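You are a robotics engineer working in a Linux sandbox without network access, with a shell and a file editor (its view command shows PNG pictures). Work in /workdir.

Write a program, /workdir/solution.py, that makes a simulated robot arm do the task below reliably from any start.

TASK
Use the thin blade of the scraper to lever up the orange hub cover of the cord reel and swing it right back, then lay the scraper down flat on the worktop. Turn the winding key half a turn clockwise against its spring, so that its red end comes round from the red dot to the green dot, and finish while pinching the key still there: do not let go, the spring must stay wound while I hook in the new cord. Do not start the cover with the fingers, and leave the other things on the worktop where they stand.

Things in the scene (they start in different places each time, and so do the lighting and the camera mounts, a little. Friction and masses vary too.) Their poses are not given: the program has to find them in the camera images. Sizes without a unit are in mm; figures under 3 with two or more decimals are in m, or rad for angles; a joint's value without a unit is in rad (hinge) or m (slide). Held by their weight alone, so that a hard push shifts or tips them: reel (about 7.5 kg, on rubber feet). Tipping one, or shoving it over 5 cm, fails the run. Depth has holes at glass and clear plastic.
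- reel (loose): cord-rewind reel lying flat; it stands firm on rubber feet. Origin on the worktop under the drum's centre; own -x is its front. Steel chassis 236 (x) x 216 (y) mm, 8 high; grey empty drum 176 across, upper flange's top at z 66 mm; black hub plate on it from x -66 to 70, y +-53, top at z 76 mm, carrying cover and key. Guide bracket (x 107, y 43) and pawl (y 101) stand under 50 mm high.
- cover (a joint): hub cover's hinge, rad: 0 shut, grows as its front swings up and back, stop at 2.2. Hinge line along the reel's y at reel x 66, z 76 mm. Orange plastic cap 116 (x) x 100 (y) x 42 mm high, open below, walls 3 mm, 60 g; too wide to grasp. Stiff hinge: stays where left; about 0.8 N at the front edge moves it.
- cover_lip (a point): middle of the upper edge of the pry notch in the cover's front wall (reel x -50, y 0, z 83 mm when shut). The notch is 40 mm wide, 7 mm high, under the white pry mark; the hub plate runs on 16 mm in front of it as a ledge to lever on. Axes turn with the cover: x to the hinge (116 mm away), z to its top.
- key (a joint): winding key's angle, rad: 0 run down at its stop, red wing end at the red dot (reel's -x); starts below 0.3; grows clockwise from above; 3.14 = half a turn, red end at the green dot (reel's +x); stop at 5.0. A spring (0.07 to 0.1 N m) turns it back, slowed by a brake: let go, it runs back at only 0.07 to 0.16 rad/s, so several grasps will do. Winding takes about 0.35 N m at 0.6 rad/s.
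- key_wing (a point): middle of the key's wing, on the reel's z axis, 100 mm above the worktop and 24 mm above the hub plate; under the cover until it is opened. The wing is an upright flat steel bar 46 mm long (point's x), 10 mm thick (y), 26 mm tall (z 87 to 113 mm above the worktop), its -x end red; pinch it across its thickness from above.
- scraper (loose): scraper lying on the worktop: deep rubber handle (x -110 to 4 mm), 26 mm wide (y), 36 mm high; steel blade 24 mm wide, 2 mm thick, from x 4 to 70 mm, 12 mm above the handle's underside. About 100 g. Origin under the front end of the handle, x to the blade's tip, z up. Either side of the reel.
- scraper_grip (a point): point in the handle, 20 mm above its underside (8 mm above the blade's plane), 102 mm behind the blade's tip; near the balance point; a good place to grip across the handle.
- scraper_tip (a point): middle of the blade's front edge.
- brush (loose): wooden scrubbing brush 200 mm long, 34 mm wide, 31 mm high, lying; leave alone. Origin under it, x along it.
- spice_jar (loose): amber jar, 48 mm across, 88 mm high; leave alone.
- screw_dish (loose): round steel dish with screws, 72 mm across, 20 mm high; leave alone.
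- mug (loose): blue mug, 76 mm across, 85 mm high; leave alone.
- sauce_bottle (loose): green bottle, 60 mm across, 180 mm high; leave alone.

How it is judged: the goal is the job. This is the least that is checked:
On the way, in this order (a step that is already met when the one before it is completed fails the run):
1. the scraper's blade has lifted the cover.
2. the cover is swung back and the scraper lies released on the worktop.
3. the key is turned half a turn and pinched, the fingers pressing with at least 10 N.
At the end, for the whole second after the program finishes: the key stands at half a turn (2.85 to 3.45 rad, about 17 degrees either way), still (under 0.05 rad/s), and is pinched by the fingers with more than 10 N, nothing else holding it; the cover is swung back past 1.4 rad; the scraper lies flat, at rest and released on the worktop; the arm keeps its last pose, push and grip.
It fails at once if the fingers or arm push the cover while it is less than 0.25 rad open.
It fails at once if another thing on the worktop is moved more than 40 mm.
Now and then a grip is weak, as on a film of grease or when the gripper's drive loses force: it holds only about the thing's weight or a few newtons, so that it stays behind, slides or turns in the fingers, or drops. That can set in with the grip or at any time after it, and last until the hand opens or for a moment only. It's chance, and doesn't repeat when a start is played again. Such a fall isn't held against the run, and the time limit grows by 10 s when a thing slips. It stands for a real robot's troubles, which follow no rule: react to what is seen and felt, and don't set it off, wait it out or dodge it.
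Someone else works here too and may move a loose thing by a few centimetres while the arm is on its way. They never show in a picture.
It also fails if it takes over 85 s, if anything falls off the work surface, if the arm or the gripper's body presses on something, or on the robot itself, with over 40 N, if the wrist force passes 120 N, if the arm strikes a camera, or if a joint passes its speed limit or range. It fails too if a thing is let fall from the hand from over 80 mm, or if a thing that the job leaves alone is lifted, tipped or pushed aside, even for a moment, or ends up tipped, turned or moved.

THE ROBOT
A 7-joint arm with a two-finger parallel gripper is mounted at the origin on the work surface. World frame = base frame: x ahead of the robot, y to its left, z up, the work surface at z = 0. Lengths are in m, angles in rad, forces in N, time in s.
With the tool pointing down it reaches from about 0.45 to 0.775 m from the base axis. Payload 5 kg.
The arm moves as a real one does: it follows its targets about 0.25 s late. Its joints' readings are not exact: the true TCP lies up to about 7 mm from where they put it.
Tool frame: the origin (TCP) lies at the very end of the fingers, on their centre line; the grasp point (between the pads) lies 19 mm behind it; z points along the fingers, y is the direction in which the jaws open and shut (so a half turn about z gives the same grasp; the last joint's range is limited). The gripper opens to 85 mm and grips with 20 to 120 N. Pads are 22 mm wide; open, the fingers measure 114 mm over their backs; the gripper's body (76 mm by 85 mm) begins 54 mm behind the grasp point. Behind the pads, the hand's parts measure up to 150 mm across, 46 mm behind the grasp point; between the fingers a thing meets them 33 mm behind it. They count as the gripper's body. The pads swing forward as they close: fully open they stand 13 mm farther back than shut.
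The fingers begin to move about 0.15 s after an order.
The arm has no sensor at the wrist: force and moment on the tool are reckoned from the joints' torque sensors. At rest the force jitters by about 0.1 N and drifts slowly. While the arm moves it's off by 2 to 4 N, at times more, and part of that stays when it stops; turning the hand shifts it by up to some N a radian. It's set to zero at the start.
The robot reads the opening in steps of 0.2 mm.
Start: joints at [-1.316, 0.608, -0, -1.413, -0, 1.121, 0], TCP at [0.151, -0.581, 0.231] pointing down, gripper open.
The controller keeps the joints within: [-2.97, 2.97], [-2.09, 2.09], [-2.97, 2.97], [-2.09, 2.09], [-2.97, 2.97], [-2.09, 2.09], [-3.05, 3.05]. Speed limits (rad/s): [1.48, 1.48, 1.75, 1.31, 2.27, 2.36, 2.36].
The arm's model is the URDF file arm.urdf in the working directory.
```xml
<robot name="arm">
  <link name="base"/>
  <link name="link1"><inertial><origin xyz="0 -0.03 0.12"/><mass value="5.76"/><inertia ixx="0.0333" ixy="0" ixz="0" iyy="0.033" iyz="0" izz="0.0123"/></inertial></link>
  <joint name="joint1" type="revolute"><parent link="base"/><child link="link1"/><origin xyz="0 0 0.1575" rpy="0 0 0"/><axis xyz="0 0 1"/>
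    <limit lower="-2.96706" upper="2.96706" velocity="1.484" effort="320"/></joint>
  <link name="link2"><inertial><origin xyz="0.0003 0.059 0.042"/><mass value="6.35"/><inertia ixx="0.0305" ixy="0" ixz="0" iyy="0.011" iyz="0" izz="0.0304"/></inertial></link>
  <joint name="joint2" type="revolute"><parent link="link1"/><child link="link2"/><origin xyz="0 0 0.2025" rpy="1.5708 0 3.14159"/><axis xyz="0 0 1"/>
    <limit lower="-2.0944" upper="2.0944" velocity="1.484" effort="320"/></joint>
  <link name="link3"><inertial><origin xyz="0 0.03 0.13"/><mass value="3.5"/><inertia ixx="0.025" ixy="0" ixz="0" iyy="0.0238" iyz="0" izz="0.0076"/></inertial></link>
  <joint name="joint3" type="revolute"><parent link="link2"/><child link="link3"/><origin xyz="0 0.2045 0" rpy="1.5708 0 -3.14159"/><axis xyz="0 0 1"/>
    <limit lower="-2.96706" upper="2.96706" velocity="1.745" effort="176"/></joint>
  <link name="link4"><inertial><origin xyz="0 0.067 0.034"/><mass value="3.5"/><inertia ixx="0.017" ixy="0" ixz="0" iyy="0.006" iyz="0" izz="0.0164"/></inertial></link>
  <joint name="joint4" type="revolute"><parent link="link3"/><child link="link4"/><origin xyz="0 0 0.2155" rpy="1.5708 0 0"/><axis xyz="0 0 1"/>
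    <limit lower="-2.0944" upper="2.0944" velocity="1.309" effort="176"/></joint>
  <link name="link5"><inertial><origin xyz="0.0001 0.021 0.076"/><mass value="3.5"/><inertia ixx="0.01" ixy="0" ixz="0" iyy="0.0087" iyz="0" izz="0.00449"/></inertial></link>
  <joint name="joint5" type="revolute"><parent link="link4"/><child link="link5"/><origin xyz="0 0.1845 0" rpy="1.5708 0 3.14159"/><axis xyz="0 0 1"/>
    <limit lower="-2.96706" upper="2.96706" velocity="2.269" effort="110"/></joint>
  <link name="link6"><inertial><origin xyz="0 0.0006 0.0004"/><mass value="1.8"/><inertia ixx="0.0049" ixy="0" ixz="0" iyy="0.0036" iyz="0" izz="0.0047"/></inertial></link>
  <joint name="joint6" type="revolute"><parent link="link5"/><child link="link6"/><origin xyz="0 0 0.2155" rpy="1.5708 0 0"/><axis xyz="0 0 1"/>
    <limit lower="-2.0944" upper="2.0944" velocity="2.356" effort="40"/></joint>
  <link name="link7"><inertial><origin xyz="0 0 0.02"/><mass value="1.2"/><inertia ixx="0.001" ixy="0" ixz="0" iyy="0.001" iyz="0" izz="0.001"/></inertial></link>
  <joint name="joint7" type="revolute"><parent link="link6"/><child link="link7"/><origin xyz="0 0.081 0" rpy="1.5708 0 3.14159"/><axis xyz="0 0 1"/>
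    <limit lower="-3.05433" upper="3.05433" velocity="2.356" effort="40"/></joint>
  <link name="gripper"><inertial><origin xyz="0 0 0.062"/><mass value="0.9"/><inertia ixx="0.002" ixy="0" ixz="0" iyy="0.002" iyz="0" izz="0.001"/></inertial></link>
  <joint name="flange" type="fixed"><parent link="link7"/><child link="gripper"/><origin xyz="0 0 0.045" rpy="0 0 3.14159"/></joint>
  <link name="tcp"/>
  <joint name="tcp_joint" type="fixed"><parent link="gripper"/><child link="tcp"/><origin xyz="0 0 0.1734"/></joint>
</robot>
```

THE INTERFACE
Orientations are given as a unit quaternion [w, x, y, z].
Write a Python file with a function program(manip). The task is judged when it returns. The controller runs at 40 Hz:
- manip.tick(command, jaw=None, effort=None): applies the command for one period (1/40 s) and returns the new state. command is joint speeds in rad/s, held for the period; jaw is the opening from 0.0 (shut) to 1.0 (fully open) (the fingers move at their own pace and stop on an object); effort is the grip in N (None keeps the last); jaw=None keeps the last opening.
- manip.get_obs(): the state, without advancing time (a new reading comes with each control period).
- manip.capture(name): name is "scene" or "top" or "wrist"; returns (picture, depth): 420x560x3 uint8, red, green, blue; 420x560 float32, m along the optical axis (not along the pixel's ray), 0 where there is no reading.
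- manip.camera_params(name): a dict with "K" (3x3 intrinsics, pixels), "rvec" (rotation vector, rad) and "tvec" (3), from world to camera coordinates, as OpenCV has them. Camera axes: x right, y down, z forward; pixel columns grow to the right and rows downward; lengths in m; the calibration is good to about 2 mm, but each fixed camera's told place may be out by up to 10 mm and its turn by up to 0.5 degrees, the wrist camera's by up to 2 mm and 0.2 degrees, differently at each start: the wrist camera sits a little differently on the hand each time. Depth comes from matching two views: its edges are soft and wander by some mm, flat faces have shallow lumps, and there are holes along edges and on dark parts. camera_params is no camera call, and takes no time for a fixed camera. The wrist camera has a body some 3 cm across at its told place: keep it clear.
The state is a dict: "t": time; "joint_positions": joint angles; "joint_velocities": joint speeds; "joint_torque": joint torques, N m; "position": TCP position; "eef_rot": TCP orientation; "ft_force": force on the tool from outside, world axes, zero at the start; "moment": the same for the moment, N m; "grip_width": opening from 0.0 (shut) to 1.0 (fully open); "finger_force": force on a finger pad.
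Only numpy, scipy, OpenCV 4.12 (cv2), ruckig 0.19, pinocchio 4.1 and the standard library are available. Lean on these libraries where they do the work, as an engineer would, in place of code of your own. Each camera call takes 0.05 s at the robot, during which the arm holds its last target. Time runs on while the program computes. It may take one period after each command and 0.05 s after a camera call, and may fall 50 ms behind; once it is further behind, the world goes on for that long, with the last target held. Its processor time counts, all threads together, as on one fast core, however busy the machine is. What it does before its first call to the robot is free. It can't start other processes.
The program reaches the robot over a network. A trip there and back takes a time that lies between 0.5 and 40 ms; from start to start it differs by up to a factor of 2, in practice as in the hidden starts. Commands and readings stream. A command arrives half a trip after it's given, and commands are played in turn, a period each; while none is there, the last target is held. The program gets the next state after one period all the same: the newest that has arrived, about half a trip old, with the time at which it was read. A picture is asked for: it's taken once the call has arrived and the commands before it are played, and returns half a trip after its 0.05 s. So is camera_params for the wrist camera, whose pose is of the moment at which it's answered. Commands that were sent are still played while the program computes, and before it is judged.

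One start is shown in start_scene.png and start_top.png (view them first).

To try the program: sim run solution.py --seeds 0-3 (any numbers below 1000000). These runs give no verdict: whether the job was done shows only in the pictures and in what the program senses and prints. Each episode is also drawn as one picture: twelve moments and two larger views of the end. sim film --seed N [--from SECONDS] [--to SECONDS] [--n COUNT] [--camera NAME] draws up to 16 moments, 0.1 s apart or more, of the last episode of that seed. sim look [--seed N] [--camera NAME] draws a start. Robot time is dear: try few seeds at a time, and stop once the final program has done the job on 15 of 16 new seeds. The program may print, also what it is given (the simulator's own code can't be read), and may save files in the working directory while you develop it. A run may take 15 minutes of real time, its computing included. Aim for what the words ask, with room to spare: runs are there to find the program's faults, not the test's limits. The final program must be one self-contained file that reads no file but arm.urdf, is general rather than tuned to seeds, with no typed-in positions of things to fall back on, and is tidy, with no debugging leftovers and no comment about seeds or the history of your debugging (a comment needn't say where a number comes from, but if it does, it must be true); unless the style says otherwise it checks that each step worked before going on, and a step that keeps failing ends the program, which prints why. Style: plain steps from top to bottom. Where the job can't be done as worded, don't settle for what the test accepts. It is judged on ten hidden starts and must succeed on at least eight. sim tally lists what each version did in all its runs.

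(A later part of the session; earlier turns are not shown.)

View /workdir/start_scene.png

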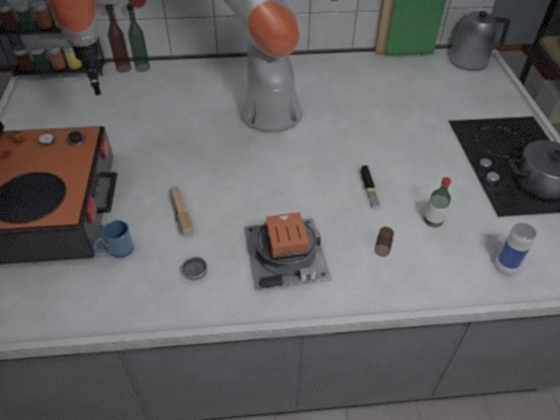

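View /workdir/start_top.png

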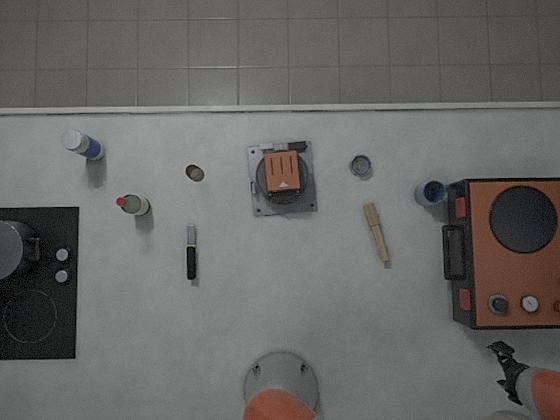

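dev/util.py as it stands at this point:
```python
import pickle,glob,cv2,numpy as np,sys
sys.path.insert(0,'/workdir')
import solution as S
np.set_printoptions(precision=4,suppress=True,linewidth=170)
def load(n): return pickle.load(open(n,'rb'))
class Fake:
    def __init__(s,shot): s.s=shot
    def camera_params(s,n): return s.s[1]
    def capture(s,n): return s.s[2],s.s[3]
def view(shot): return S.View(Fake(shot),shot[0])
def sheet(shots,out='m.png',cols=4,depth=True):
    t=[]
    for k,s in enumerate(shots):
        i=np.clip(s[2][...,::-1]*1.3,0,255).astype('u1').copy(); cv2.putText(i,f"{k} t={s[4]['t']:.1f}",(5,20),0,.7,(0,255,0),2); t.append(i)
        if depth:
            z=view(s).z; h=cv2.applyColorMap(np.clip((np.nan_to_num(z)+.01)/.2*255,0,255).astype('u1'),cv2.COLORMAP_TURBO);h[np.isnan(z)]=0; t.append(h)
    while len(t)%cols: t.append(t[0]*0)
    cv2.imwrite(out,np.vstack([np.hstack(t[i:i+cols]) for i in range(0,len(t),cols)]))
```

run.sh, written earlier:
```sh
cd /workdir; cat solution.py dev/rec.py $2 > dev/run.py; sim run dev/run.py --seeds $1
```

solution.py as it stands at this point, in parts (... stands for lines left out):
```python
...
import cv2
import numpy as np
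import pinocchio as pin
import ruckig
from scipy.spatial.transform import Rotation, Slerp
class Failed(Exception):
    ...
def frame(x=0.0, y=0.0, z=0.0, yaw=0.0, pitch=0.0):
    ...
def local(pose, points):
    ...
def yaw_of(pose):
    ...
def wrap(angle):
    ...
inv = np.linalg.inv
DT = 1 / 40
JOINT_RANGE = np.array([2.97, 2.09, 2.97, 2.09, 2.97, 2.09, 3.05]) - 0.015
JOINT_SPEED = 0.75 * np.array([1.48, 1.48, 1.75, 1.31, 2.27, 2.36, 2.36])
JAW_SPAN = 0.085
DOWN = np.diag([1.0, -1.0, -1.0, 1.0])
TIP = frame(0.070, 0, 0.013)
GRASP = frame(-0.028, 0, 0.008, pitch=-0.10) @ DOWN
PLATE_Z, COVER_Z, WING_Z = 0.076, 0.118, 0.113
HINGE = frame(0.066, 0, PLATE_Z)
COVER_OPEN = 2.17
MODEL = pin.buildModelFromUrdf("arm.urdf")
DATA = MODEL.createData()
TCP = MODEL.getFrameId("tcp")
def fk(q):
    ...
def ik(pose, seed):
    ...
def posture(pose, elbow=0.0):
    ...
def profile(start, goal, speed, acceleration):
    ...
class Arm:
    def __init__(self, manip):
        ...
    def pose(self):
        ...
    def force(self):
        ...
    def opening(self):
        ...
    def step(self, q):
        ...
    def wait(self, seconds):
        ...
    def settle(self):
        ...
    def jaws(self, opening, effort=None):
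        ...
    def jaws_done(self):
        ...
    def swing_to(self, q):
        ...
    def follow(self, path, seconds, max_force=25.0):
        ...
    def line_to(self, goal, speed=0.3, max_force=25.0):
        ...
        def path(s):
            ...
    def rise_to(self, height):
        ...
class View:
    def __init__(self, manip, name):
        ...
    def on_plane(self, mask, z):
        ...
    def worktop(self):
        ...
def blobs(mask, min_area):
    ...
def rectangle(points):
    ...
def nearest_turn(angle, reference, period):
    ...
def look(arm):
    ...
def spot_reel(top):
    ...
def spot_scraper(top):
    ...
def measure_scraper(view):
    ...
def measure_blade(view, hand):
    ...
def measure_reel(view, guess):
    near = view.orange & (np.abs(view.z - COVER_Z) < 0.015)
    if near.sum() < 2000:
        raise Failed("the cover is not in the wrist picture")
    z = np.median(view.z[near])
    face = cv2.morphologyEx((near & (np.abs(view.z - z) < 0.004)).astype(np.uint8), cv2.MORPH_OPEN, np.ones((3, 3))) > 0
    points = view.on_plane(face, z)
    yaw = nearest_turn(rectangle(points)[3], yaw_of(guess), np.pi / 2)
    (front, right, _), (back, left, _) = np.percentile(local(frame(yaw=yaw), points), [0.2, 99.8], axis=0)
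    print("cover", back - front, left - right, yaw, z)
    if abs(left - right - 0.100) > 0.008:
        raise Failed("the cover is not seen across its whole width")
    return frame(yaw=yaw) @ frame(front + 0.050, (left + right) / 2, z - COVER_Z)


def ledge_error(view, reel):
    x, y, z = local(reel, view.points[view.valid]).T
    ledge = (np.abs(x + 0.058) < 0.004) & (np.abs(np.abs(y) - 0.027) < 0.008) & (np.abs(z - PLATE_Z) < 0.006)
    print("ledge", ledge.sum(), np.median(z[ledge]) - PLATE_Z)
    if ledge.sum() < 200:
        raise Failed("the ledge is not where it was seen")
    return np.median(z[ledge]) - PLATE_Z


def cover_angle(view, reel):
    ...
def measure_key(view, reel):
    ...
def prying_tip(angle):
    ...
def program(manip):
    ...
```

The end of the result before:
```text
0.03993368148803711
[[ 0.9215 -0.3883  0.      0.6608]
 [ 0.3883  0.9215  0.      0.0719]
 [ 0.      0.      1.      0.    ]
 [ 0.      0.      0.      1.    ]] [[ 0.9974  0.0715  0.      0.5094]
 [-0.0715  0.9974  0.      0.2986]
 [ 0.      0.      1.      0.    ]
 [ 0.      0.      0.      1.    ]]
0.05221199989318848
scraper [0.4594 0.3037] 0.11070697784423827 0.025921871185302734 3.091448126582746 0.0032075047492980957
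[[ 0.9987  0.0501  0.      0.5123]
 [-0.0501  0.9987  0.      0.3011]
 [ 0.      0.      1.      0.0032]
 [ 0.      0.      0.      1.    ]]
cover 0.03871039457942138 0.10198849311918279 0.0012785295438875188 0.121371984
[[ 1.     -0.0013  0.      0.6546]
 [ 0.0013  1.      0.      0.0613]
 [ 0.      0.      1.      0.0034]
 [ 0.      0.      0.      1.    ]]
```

```bash
cd /workdir; python - <<'E'
s=open('solution.py').read()
a=s.index("    points = view.on_plane(face, z)\n"); b=s.index("def ledge_error")
s=s[:a]+'''    outline = view.on_plane(face & (cv2.erode(face.astype(np.uint8), np.ones((3, 3))) == 0), z)
    fits = []
    for yaw in yaw_of(guess) + np.arange(-0.4, 0.4, 0.005):
        x, y = (outline[:, :2] @ [[np.cos(yaw), -np.sin(yaw)], [np.sin(yaw), np.cos(yaw)]]).T
        gap = np.minimum(x - x.min(), np.minimum(y - y.min(), y.max() - y))
        fits.append((np.minimum(gap, 0.004).sum(), yaw, x.min(), y.min(), y.max()))
    _, yaw, front, right, left = min(fits)
    print("cover", left - right, yaw, z)
    if abs(left - right - 0.100) > 0.006:
        raise Failed("the cover is not seen across its whole width")
    return frame(yaw=yaw) @ frame(front + 0.050, (left + right) / 2, z - COVER_Z)


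'''+s[b:]
open('solution.py','w').write(s)
E
bash dev/run.sh 1-1
```

```text
seed 1: ran (42.02 s, 0.07 s of it while the program computed)
  peaks (forces smoothed over 0.04 s; joint_speed as a share of its limit): {'wrist_N': 21.55, 'joint_speed': 0.75}
  printed:
    scraper [0.4589 0.303 ] 0.11088334655761718 0.02506247901916504 3.073027440796831 0.0030361711978912354
    coarse error [0.0023 0.0007 0.003 ]
    grip 7.2583 0.02435737704918033 78.02433729171753
    blade -0.00031155710000843313 0.003073701147145451 -0.0013626342618136592 -0.0011295328798196697 9530 [-0.0075  0.0137]
    cover 0.09878953006321464 0.37381343324543725 0.12134245
    reel [0.6655 0.0717 0.0033] [ 0.0048 -0.0001  0.0033] -0.024999999999999745
    blade 0.0001420589717152709 0.0032735061316486206 -0.0010165017565826155 -0.0016642026603828823 9784 [-0.0076  0.0141]
    blade 0.00015559678490516734 0.0031783193216971825 -0.0005871202019241555 -0.000941926477452486 9779 [-0.0076  0.014 ]
    ledge 1821 -0.0002565184831619244
    True
    True
    swing 16.5583 True 0.4 0.34500000000000003
    swing 18.9167 True 1.2 1.1949999999999998
    swing 21.4667 True 2.17 2.135
    cover 2.1550000000000002
    blade -6.646732057034293e-05 0.002927006216225311 -0.0009587217287207304 -0.0008854072038377048 9570 [-0.0077  0.0136]
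    True
    scraper [0.4577 0.3018] 0.1104632568359375 0.02585271453857422 3.089859417834459 0.003075927495956421
    wing [0.6651 0.0714] 0.04627740859985351 0.009205292701721192 0.35289750670673103 0.115828454
    key [-0.0006 -0.0001  0.1127] 0.020915926538705776 [ 0.1074  0.8141 -0.     -1.1842 -0.      1.1433 -0.2664]
    pinch 33.675 0.008623419203747073 60.87133169174194
    True
    end 40.6 0.008623419203747073 60.533908009529114 [  8.1229 -14.6924  -0.4611]
    saved data/r_2152640.pkl t 40.65
seed 1 drawn, picture: /workdir/pics/film_2_1.png
1 run
```

View /workdir/pics/film_2_1.png

```bash
cd /workdir; python - <<'E'
import sys;sys.path.insert(0,'dev')
from util import *
shots,log=load('data/r_2152640.pkl')
sheet(shots[2:],cols=6)
for c,j,o in log[::8]:
    if o['t']>5: print(round(o['t'],2),o['position'],o['ft_force'].round(1),o['moment'].round(2),round(o['grip_width']*85,1),round(o['finger_force'],1))
E
```

View /workdir/m.png

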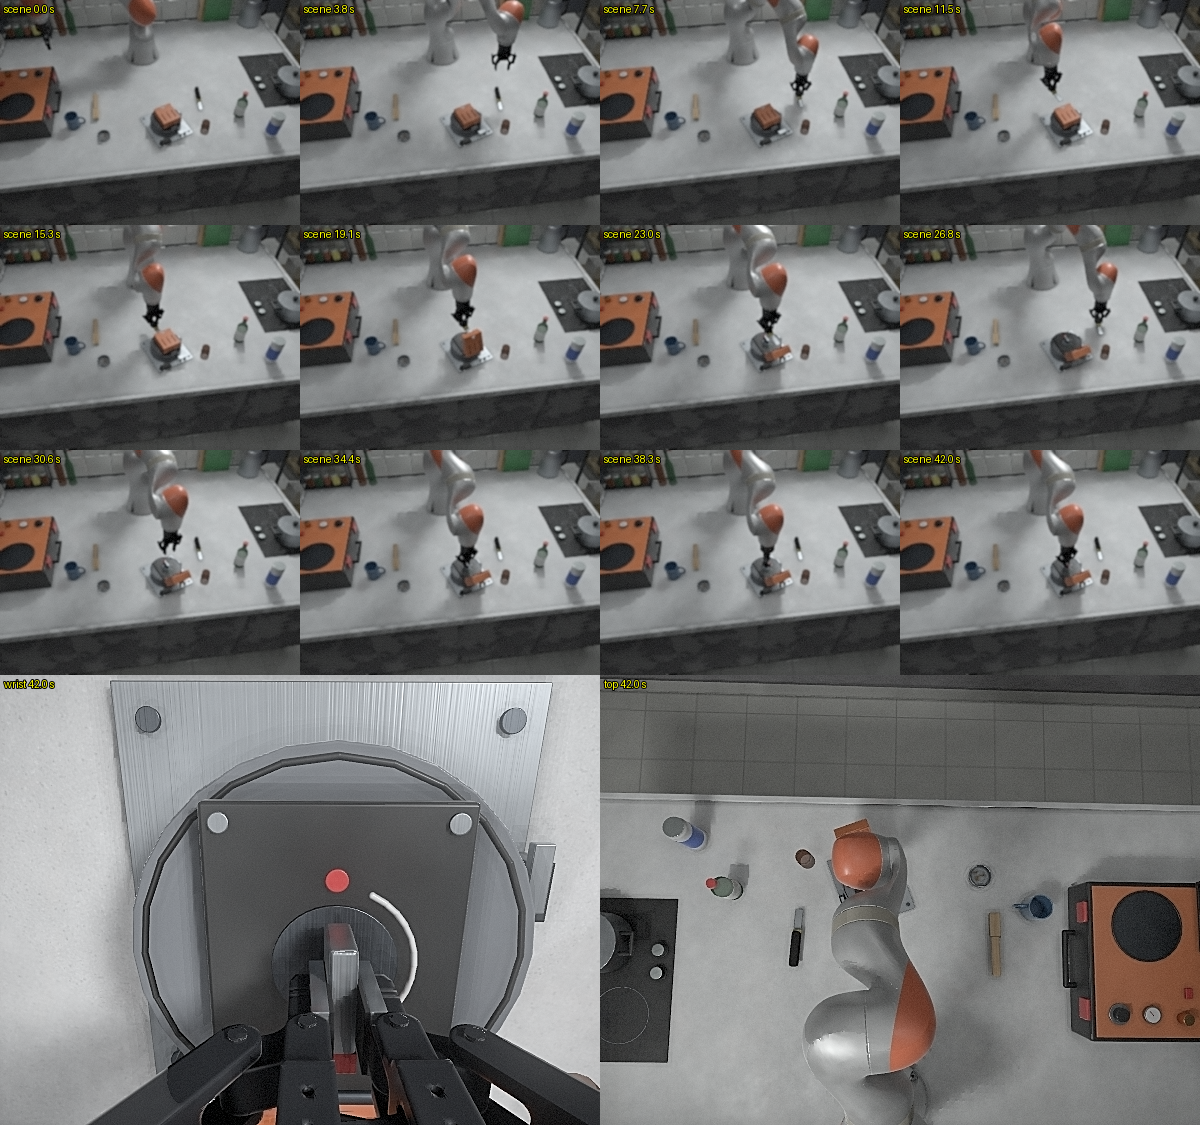

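```text
5.18 [0.4666 0.3026 0.0959] [-0.4  4.6  1.9] [0.08 0.06 0.37] 60.1 0.0
5.38 [0.4758 0.302  0.0775] [0.9 4.7 0.6] [ 0.07 -0.    0.4 ] 60.1 0.0
5.58 [0.4816 0.3014 0.0653] [0.7 3.9 1.1] [ 0.04 -0.03  0.33] 60.1 0.0
5.78 [0.4834 0.3013 0.0577] [0.4 3.5 2.1] [ 0.03 -0.02  0.29] 60.1 0.0
5.98 [0.4839 0.3014 0.0421] [-1.1  3.9  1.3] [0.06 0.04 0.29] 60.1 0.0
6.18 [0.4839 0.3013 0.024 ] [-0.2  4.   0. ] [0.05 0.07 0.32] 60.1 0.0
6.38 [0.4838 0.3012 0.0144] [-1.   4.4  0.2] [0.08 0.08 0.32] 60.1 0.0
6.58 [0.4838 0.3013 0.0119] [-0.3  4.6  0.4] [0.08 0.08 0.37] 60.1 0.0
6.78 [0.4838 0.3012 0.0112] [-0.1  4.6  0.6] [0.07 0.08 0.35] 60.1 0.0
6.98 [0.4838 0.3013 0.0111] [-0.   4.8  0.5] [0.08 0.05 0.4 ] 39.5 0.0
7.18 [0.4839 0.3013 0.0113] [-3.2  3.1 13.2] [-0.21  0.45  0.41] 24.4 78.0
7.38 [0.4839 0.3013 0.0114] [-2.3  3.5  9.8] [-0.14  0.33  0.42] 24.4 77.9
7.58 [0.4837 0.3012 0.017 ] [-0.2  4.7 -2.2] [0.08 0.11 0.38] 24.4 78.3
7.78 [0.4841 0.3013 0.0474] [ 1.7  3.8 -1. ] [0.06 0.01 0.38] 24.4 78.4
7.98 [0.4848 0.3017 0.0948] [2.7 3.  1.1] [ 0.03 -0.03  0.32] 24.4 78.4
8.18 [0.4845 0.3016 0.1267] [2.1 4.1 1.3] [ 0.07 -0.01  0.38] 24.4 78.3
8.38 [0.484  0.3014 0.1369] [1.2 4.  0.3] [0.05 0.02 0.35] 24.4 78.3
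8.58 [0.4838 0.3012 0.1393] [ 0.9  4.  -0.2] [0.06 0.04 0.35] 24.4 78.3
8.83 [0.4838 0.3012 0.1399] [ 0.7  4.3 -0.1] [0.07 0.03 0.37] 24.4 78.4
9.03 [0.4853 0.2955 0.1402] [ 0.4  5.8 -0.7] [0.16 0.08 0.39] 24.4 78.3
9.23 [0.4938 0.2663 0.1414] [ 1.2  5.9 -0.2] [0.16 0.04 0.43] 24.4 78.3
9.43 [0.5079 0.2168 0.1434] [ 0.9  4.6 -1. ] [0.09 0.1  0.37] 24.4 78.3
9.63 [0.5233 0.161  0.1458] [0.2 5.2 0.2] [0.07 0.02 0.45] 24.4 78.3
9.83 [0.5387 0.1039 0.148 ] [-0.1  4.3 -0.4] [0.02 0.08 0.41] 24.4 78.3
10.03 [0.5512 0.0557 0.15  ] [ 1.   3.3 -0.9] [-0.04  0.07  0.42] 24.4 78.3
10.23 [0.5564 0.0331 0.1509] [ 1.7  3.8 -0.8] [-0.    0.07  0.4 ] 24.4 78.3
10.43 [0.5578 0.027  0.1512] [ 1.4  4.7 -0.3] [0.04 0.04 0.41] 24.4 78.3
10.63 [0.5581 0.0256 0.1512] [ 1.6  5.2 -0.5] [0.07 0.02 0.43] 24.4 78.4
10.88 [0.5581 0.0253 0.1512] [ 1.9  5.1 -0.4] [0.07 0.02 0.42] 24.4 78.4
11.08 [0.5542 0.0238 0.151 ] [ 3.1  5.9 -0.4] [ 0.1  -0.04  0.44] 24.4 78.4
11.28 [0.5356 0.0167 0.1502] [ 1.   3.5 -1.1] [0.01 0.13 0.29] 24.4 78.4
11.48 [0.5208 0.0112 0.1495] [ 1.5  3.9 -0.4] [0.04 0.07 0.33] 24.4 78.4
11.68 [0.5168 0.0097 0.1452] [ 1.2  3.8 -0.1] [0.03 0.06 0.33] 24.4 78.4
11.88 [0.5172 0.0099 0.1286] [ 1.   3.7 -0.6] [0.03 0.09 0.3 ] 24.4 78.4
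12.08 [0.5186 0.0106 0.1081] [ 1.2  3.6 -0.9] [0.03 0.   0.3 ] 24.4 78.4
12.28 [0.5192 0.0108 0.0978] [ 0.8  4.3 -0.4] [ 0.05 -0.    0.36] 24.4 78.4
12.48 [0.5195 0.0109 0.095 ] [0.6 4.1 0.4] [ 0.04 -0.02  0.34] 24.4 78.4
12.73 [0.5196 0.0109 0.0943] [0.4 4.3 0.9] [ 0.07 -0.06  0.37] 24.4 78.4
12.93 [0.5196 0.011  0.0935] [0.5 4.5 1. ] [ 0.06 -0.04  0.39] 24.4 78.4
13.13 [0.5202 0.0112 0.0893] [0.5 4.1 1.1] [ 0.05 -0.06  0.35] 24.4 78.4
13.33 [0.5208 0.0116 0.0832] [0.7 4.7 0.7] [ 0.06 -0.04  0.39] 24.4 78.4
13.53 [0.5212 0.0117 0.0801] [0.9 4.8 1.2] [ 0.08 -0.1   0.4 ] 24.4 78.4
13.73 [0.5213 0.0118 0.0793] [0.9 4.9 1. ] [ 0.06 -0.09  0.42] 24.4 78.4
13.93 [0.5215 0.0118 0.0791] [0.8 4.9 0.6] [ 0.05 -0.04  0.42] 24.4 78.4
14.13 [0.5233 0.0125 0.0791] [0.5 4.9 0.6] [ 0.04 -0.02  0.42] 24.4 78.4
14.33 [0.5276 0.0142 0.0791] [0.3 4.9 0.5] [ 0.07 -0.03  0.42] 24.4 78.4
14.53 [0.5328 0.0162 0.0791] [-0.1  5.2 -0.4] [0.07 0.07 0.45] 24.4 78.4
14.73 [0.5376 0.0181 0.0791] [ 0.4  5.5 -0.2] [0.07 0.02 0.45] 24.4 78.4
14.93 [0.54   0.0191 0.0791] [-0.1  5.9 -0.3] [0.08 0.05 0.5 ] 24.4 78.4
15.13 [0.5406 0.0194 0.0791] [-0.   5.3 -0.2] [0.07 0.04 0.44] 24.4 78.4
15.33 [0.5409 0.0194 0.0804] [ 0.3  5.4 -1. ] [0.06 0.1  0.45] 24.4 78.4
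15.53 [0.5415 0.0199 0.0822] [ 0.6  5.1 -1.8] [-0.06  0.24  0.43] 24.4 78.4
15.73 [0.5434 0.0214 0.0859] [-1.1  5.2 -2.8] [-0.06  0.41  0.46] 24.4 78.4
15.93 [0.5467 0.022  0.0957] [-1.8  5.4 -2.3] [-0.1   0.44  0.48] 24.4 78.4
16.13 [0.5504 0.0232 0.1058] [-1.3  4.2 -1.4] [-0.07  0.36  0.38] 24.4 78.4
16.33 [0.5524 0.024  0.1109] [-1.   4.6 -1.4] [-0.1   0.31  0.39] 24.4 78.4
16.53 [0.5529 0.0241 0.1123] [-1.1  4.5 -1.5] [-0.1   0.3   0.39] 24.4 78.4
16.79 [0.5531 0.0242 0.1127] [-1.4  4.4 -1.4] [-0.1   0.3   0.38] 24.4 78.4
16.99 [0.5547 0.0249 0.1149] [-2.2  4.  -1.5] [-0.13  0.34  0.38] 24.4 78.4
17.19 [0.5608 0.0273 0.1224] [-1.5  5.5 -1.4] [-0.11  0.35  0.49] 24.4 78.4
17.39 [0.5704 0.0311 0.1333] [-0.5  4.6 -2. ] [-0.12  0.39  0.41] 24.4 78.4
17.59 [0.5818 0.0357 0.1452] [-0.   5.2 -1.5] [-0.1   0.33  0.43] 24.4 78.4
17.79 [0.5943 0.0405 0.1565] [-0.1  6.5 -1.3] [-0.03  0.28  0.58] 24.4 78.4
17.99 [0.6077 0.0457 0.1665] [-1.   5.5 -1.5] [-0.04  0.28  0.5 ] 24.4 78.4
18.19 [0.6217 0.0511 0.1748] [ 0.5  4.3 -0.6] [-0.02  0.16  0.36] 24.4 78.4
18.39 [0.6318 0.0551 0.18  ] [0. 4. 0.] [-0.    0.13  0.35] 24.4 78.4
18.59 [0.6355 0.0565 0.1818] [-0.7  4.  -0.7] [-0.01  0.19  0.35] 24.4 78.4
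18.79 [0.6363 0.0568 0.1823] [-0.5  3.7 -0.8] [-0.01  0.21  0.32] 24.4 78.4
19.04 [0.6365 0.0569 0.1823] [-0.5  3.4 -0.8] [-0.01  0.2   0.32] 24.4 78.4
19.24 [0.6371 0.0572 0.1824] [-0.8  3.4 -0.5] [-0.03  0.19  0.29] 24.4 78.4
19.44 [0.6418 0.059  0.1827] [-0.3  3.  -1. ] [-0.04  0.23  0.26] 24.4 78.4
19.64 [0.6514 0.0627 0.1825] [-0.7  3.4 -0.7] [-0.02  0.21  0.33] 24.4 78.4
19.84 [0.6626 0.0671 0.181 ] [-0.9  2.9 -1.1] [-0.03  0.22  0.25] 24.4 78.4
20.04 [0.6739 0.0715 0.1782] [-0.7  3.4 -1.2] [-0.01  0.19  0.29] 24.4 78.4
20.24 [0.6847 0.0758 0.1738] [-1.   3.7 -1.4] [0.01 0.2  0.32] 24.4 78.5
20.44 [0.6949 0.0797 0.1682] [ 0.3  4.4 -1.9] [0.05 0.21 0.37] 24.4 78.5
20.64 [0.7043 0.0834 0.1613] [ 0.4  3.2 -0.3] [0.04 0.02 0.26] 24.4 78.5
20.84 [0.7124 0.0866 0.1535] [ 0.2  3.  -0.3] [0.06 0.   0.25] 24.4 78.5
21.04 [0.7173 0.0886 0.1478] [ 0.3  3.6 -0.6] [ 0.09 -0.02  0.29] 24.4 78.5
21.24 [0.719  0.0893 0.1458] [ 1.   3.2 -0.6] [ 0.09 -0.03  0.27] 24.4 78.5
21.44 [0.7194 0.0895 0.1453] [ 0.6  3.4 -0.5] [ 0.1  -0.03  0.28] 24.4 78.5
21.69 [0.7194 0.0894 0.1453] [ 1.   3.6 -0.6] [ 0.1  -0.06  0.28] 24.4 78.5
21.89 [0.7159 0.0881 0.1489] [ 1.5  4.3 -1.3] [ 0.13 -0.1   0.34] 24.4 78.5
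22.09 [0.7042 0.0834 0.1619] [ 1.6  4.8 -1.3] [ 0.14 -0.02  0.39] 24.4 78.5
22.29 [0.6909 0.0781 0.1765] [ 0.9  4.3 -0.3] [ 0.12 -0.03  0.37] 24.4 78.5
22.49 [0.6846 0.0757 0.183 ] [ 1.   4.8 -0.2] [ 0.13 -0.05  0.4 ] 24.4 78.5
22.69 [0.6828 0.0751 0.1847] [ 1.   5.2 -0.4] [ 0.15 -0.07  0.43] 24.4 78.5
22.94 [0.6824 0.0749 0.1851] [ 1.2  5.5 -0.4] [ 0.17 -0.08  0.43] 24.4 78.5
23.14 [0.6805 0.0769 0.1848] [2.  4.3 0.2] [ 0.09 -0.17  0.42] 24.4 78.5
23.34 [0.6657 0.0946 0.1822] [ 1.8  3.5 -0.3] [ 0.05 -0.13  0.39] 24.4 78.5
23.54 [0.6351 0.1311 0.1769] [ 1.9  5.5 -1. ] [ 0.14 -0.03  0.51] 24.4 78.6
23.74 [0.5979 0.1742 0.1705] [ 1.2  4.  -1. ] [0.1  0.01 0.38] 24.4 78.6
23.94 [0.559  0.2186 0.1637] [ 2.2  4.7 -1.7] [0.1  0.11 0.43] 24.4 78.6
24.14 [0.5211 0.2615 0.1572] [-0.3  5.  -0.7] [0.13 0.09 0.35] 24.4 78.5
24.34 [0.4955 0.2892 0.1529] [-0.   5.  -0.4] [0.15 0.1  0.36] 24.4 78.5
24.54 [0.4866 0.2985 0.1515] [ 0.9  4.6 -1.3] [0.12 0.13 0.38] 24.4 78.5
24.74 [0.4844 0.3006 0.1512] [ 1.5  4.6 -0.9] [0.09 0.09 0.4 ] 24.4 78.5
24.94 [0.4839 0.3011 0.151 ] [ 1.6  4.4 -0.8] [0.09 0.07 0.39] 24.4 78.5
25.19 [0.4838 0.3012 0.1506] [ 1.6  4.4 -0.1] [0.07 0.05 0.39] 24.4 78.5
25.39 [0.4839 0.3011 0.1418] [0.9 4.6 0.6] [0.07 0.05 0.38] 24.4 78.5
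25.59 [0.4842 0.3006 0.1149] [1.7 4.8 0.1] [0.1  0.04 0.43] 24.4 78.5
25.79 [0.4843 0.2998 0.0785] [ 1.9  4.5 -0.3] [ 0.06 -0.01  0.41] 24.4 78.5
25.99 [0.484  0.2989 0.0465] [ 2.4  3.7 -1.2] [0.07 0.02 0.38] 24.4 78.5
26.19 [0.4837 0.2984 0.0319] [ 1.1  3.7 -1.8] [0.09 0.11 0.33] 24.4 78.5
26.39 [0.4837 0.2984 0.0266] [ 1.6  3.7 -1.2] [0.09 0.11 0.34] 24.4 78.5
26.59 [0.4837 0.2983 0.0209] [ 1.4  3.5 -1.4] [0.1  0.11 0.32] 24.4 78.5
26.79 [0.4837 0.2983 0.0153] [ 1.5  3.2 -0.8] [0.06 0.05 0.29] 24.4 78.5
26.99 [0.4837 0.2983 0.0128] [ 1.5  3.3 -1. ] [0.07 0.09 0.29] 24.4 78.5
27.19 [0.4837 0.2983 0.0121] [ 1.6  3.  -0.8] [0.07 0.09 0.29] 24.4 78.5
27.39 [0.4837 0.2983 0.012 ] [ 1.5  3.1 -0. ] [0.08 0.08 0.29] 44.9 0.0
27.59 [0.4837 0.2983 0.0119] [ 1.5  3.  -0.1] [0.06 0.07 0.28] 60.1 0.0
27.79 [0.4836 0.2983 0.0119] [ 1.6  3.1 -0.2] [0.07 0.09 0.28] 60.1 0.0
27.99 [0.4836 0.2982 0.0179] [ 1.6  3.9 -2.3] [0.1  0.17 0.37] 60.1 0.0
28.19 [0.4841 0.2984 0.0483] [ 2.4  4.2 -2.1] [0.13 0.15 0.41] 60.1 0.0
28.39 [0.4848 0.2989 0.0996] [ 2.8  2.2 -0.6] [0.06 0.1  0.27] 60.1 0.0
28.59 [0.4851 0.299  0.1534] [1.8 4.1 0.6] [0.11 0.14 0.39] 60.1 0.0
28.79 [0.4845 0.2987 0.1865] [2.  3.6 0.5] [0.11 0.14 0.34] 60.1 0.0
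28.99 [0.4839 0.2985 0.1969] [ 2.   4.8 -1. ] [0.14 0.18 0.44] 60.1 0.0
29.19 [0.4837 0.2983 0.1993] [ 2.4  5.2 -1.4] [0.16 0.19 0.49] 60.1 0.0
29.45 [0.4837 0.2983 0.1999] [ 2.2  5.2 -1.4] [0.14 0.2  0.48] 60.1 0.0
29.65 [0.4852 0.2951 0.1979] [ 0.3  5.9 -0.1] [0.18 0.18 0.43] 45.1 0.0
29.85 [0.5106 0.2719 0.1924] [-0.   5.5 -1. ] [0.2  0.17 0.36] 44.9 0.0
30.05 [0.5646 0.2266 0.1931] [-0.8  4.9  1. ] [0.14 0.   0.31] 44.9 0.0
30.25 [0.6219 0.1641 0.196 ] [1.9 6.9 0.4] [ 0.18 -0.    0.56] 44.9 0.0
30.45 [0.6554 0.1043 0.1906] [ 4.   5.  -0.2] [ 0.07 -0.11  0.59] 44.9 0.0
30.65 [0.6635 0.0796 0.1851] [ 1.4  5.6 -0.4] [ 0.12 -0.01  0.54] 44.9 0.0
30.85 [0.6651 0.0734 0.1836] [ 1.5  6.4 -0.1] [ 0.16 -0.02  0.55] 44.9 0.0
31.05 [0.6655 0.0721 0.1832] [ 1.4  6.2 -0.4] [ 0.18 -0.03  0.5 ] 44.9 0.0
31.3 [0.6656 0.0718 0.1831] [ 1.4  6.2 -0.1] [ 0.17 -0.02  0.5 ] 44.9 0.0
31.5 [0.6656 0.0718 0.1792] [1.2 5.2 1.1] [ 0.16 -0.05  0.41] 44.9 0.0
31.7 [0.6656 0.0716 0.1605] [0.2 5.9 0.2] [ 0.16 -0.01  0.5 ] 44.9 0.0
31.9 [0.6653 0.0715 0.1393] [-0.3  5.8 -1. ] [0.18 0.01 0.49] 44.9 0.0
32.1 [0.6651 0.0714 0.1304] [ 0.3  5.8 -0.1] [ 0.16 -0.04  0.48] 44.9 0.0
32.3 [0.6652 0.0714 0.1238] [0.2 5.2 0.9] [ 0.15 -0.06  0.43] 44.9 0.0
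32.5 [0.6652 0.0714 0.1119] [-0.5  5.9  1. ] [ 0.17 -0.08  0.49] 44.9 0.0
32.7 [0.6651 0.0714 0.1001] [-0.5  5.   0.9] [ 0.14 -0.11  0.42] 44.9 0.0
32.9 [0.665  0.0714 0.0947] [-0.2  5.1  0.9] [ 0.13 -0.09  0.43] 44.9 0.0
33.1 [0.6651 0.0714 0.0932] [-0.5  5.   1. ] [ 0.15 -0.07  0.41] 44.9 0.0
33.3 [0.6651 0.0714 0.0929] [-0.5  5.   1.1] [ 0.13 -0.09  0.41] 39.2 0.0
33.5 [0.6656 0.0701 0.0931] [ 10.  -28.6   0.7] [-6.75 -2.2   0.63] 9.7 17.4
33.7 [0.6657 0.0698 0.0932] [  4.1 -11.7   4.8] [-3.29 -1.03  0.55] 8.6 60.9
33.9 [0.6657 0.0698 0.0932] [  4.2 -11.7   4.9] [-3.29 -1.03  0.56] 8.6 60.9
34.1 [0.6657 0.0699 0.0932] [  4.1 -11.7   4.9] [-3.29 -1.02  0.55] 8.6 60.9
34.3 [0.6657 0.0698 0.0931] [  4.1 -11.7   4.9] [-3.3  -1.04  0.56] 8.6 60.9
34.5 [0.6657 0.0698 0.0931] [  4.2 -11.8   4.9] [-3.29 -1.03  0.58] 8.6 60.9
34.75 [0.6657 0.0698 0.0932] [  4.1 -11.7   5. ] [-3.28 -1.03  0.56] 8.6 60.9
34.95 [0.6657 0.0698 0.0931] [  4.2 -11.9   5. ] [-3.31 -1.04  0.55] 8.6 60.9
35.15 [0.6657 0.0698 0.0931] [  4.3 -11.5   5.4] [-3.25 -1.08  0.71] 8.6 61.0
35.35 [0.6657 0.0699 0.0932] [  4.6 -12.    4.9] [-3.22 -1.07  0.71] 8.6 61.0
35.55 [0.6657 0.0699 0.0932] [  4.8 -11.7   4.3] [-3.11 -1.08  0.71] 8.6 61.0
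35.75 [0.6657 0.07   0.0932] [  5.6 -11.9   4.6] [-3.05 -1.19  0.69] 8.6 61.0
35.95 [0.6657 0.07   0.0931] [  6.3 -11.6   5. ] [-3.   -1.29  0.69] 8.6 60.9
36.15 [0.6658 0.07   0.0931] [  6.3 -12.1   3.8] [-2.93 -1.31  0.6 ] 8.6 60.9
36.35 [0.6658 0.07   0.0932] [  7.  -11.8   3.8] [-2.87 -1.42  0.62] 8.6 60.8
36.55 [0.6658 0.07   0.0931] [  7.8 -12.5   2. ] [-2.75 -1.47  0.58] 8.6 60.8
36.75 [0.6659 0.0701 0.0932] [  8.3 -13.    2.6] [-2.81 -1.6   0.56] 8.6 60.8
36.95 [0.6659 0.0701 0.0932] [  8.6 -14.    2.9] [-2.85 -1.73  0.49] 8.6 60.7
37.15 [0.6659 0.0701 0.0931] [  8.9 -13.6   1.9] [-2.82 -1.81  0.48] 8.6 60.7
37.35 [0.666  0.0701 0.0932] [  9.5 -13.6   1.3] [-2.78 -1.94  0.49] 8.6 60.7
37.55 [0.666  0.0701 0.0932] [  9.5 -13.8   0.9] [-2.78 -2.03  0.45] 8.6 60.7
37.75 [0.6661 0.0701 0.0932] [  9.6 -14.    0.8] [-2.85 -2.13  0.43] 8.6 60.7
37.95 [0.666  0.0701 0.0932] [  9.1 -12.8   0.7] [-2.86 -2.2   0.31] 8.6 60.7
38.15 [0.6661 0.0701 0.0932] [  9.7 -13.3   0.5] [-2.92 -2.3   0.32] 8.6 60.7
38.35 [0.6661 0.0701 0.0931] [ 11.1 -15.3  -0.2] [-3.   -2.43  0.47] 8.6 60.7
38.55 [0.6662 0.07   0.0932] [ 10.5 -14.9  -0.7] [-3.04 -2.49  0.36] 8.6 60.7
38.75 [0.6662 0.07   0.0932] [ 10.3 -14.5   0.4] [-3.16 -2.5   0.28] 8.6 60.7
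38.95 [0.6662 0.07   0.0932] [ 10.1 -15.1   0.1] [-3.26 -2.53  0.3 ] 8.6 60.7
39.15 [0.6662 0.0699 0.0932] [  9.5 -14.3   0.9] [-3.34 -2.52  0.2 ] 8.6 60.7
39.35 [0.6662 0.0699 0.0932] [  9.2 -14.8  -0.3] [-3.39 -2.59  0.24] 8.6 60.7
39.55 [0.6662 0.0699 0.0932] [  8.4 -15.    0.2] [-3.48 -2.55  0.16] 8.6 60.7
39.75 [0.6662 0.0699 0.0932] [  8.6 -14.7  -0.4] [-3.5  -2.64  0.03] 8.6 60.6
39.95 [0.6662 0.0698 0.0932] [  8.2 -14.9  -0.5] [-3.5  -2.63  0.  ] 8.6 60.5
40.15 [0.6662 0.0698 0.0932] [  8.2 -14.8  -0.5] [-3.5  -2.65 -0.03] 8.6 60.5
40.35 [0.6663 0.0699 0.0932] [  8.1 -14.8  -0.5] [-3.49 -2.63 -0.03] 8.6 60.5
40.55 [0.6662 0.0699 0.0932] [  8.1 -14.7  -0.5] [-3.51 -2.64 -0.02] 8.6 60.5
```

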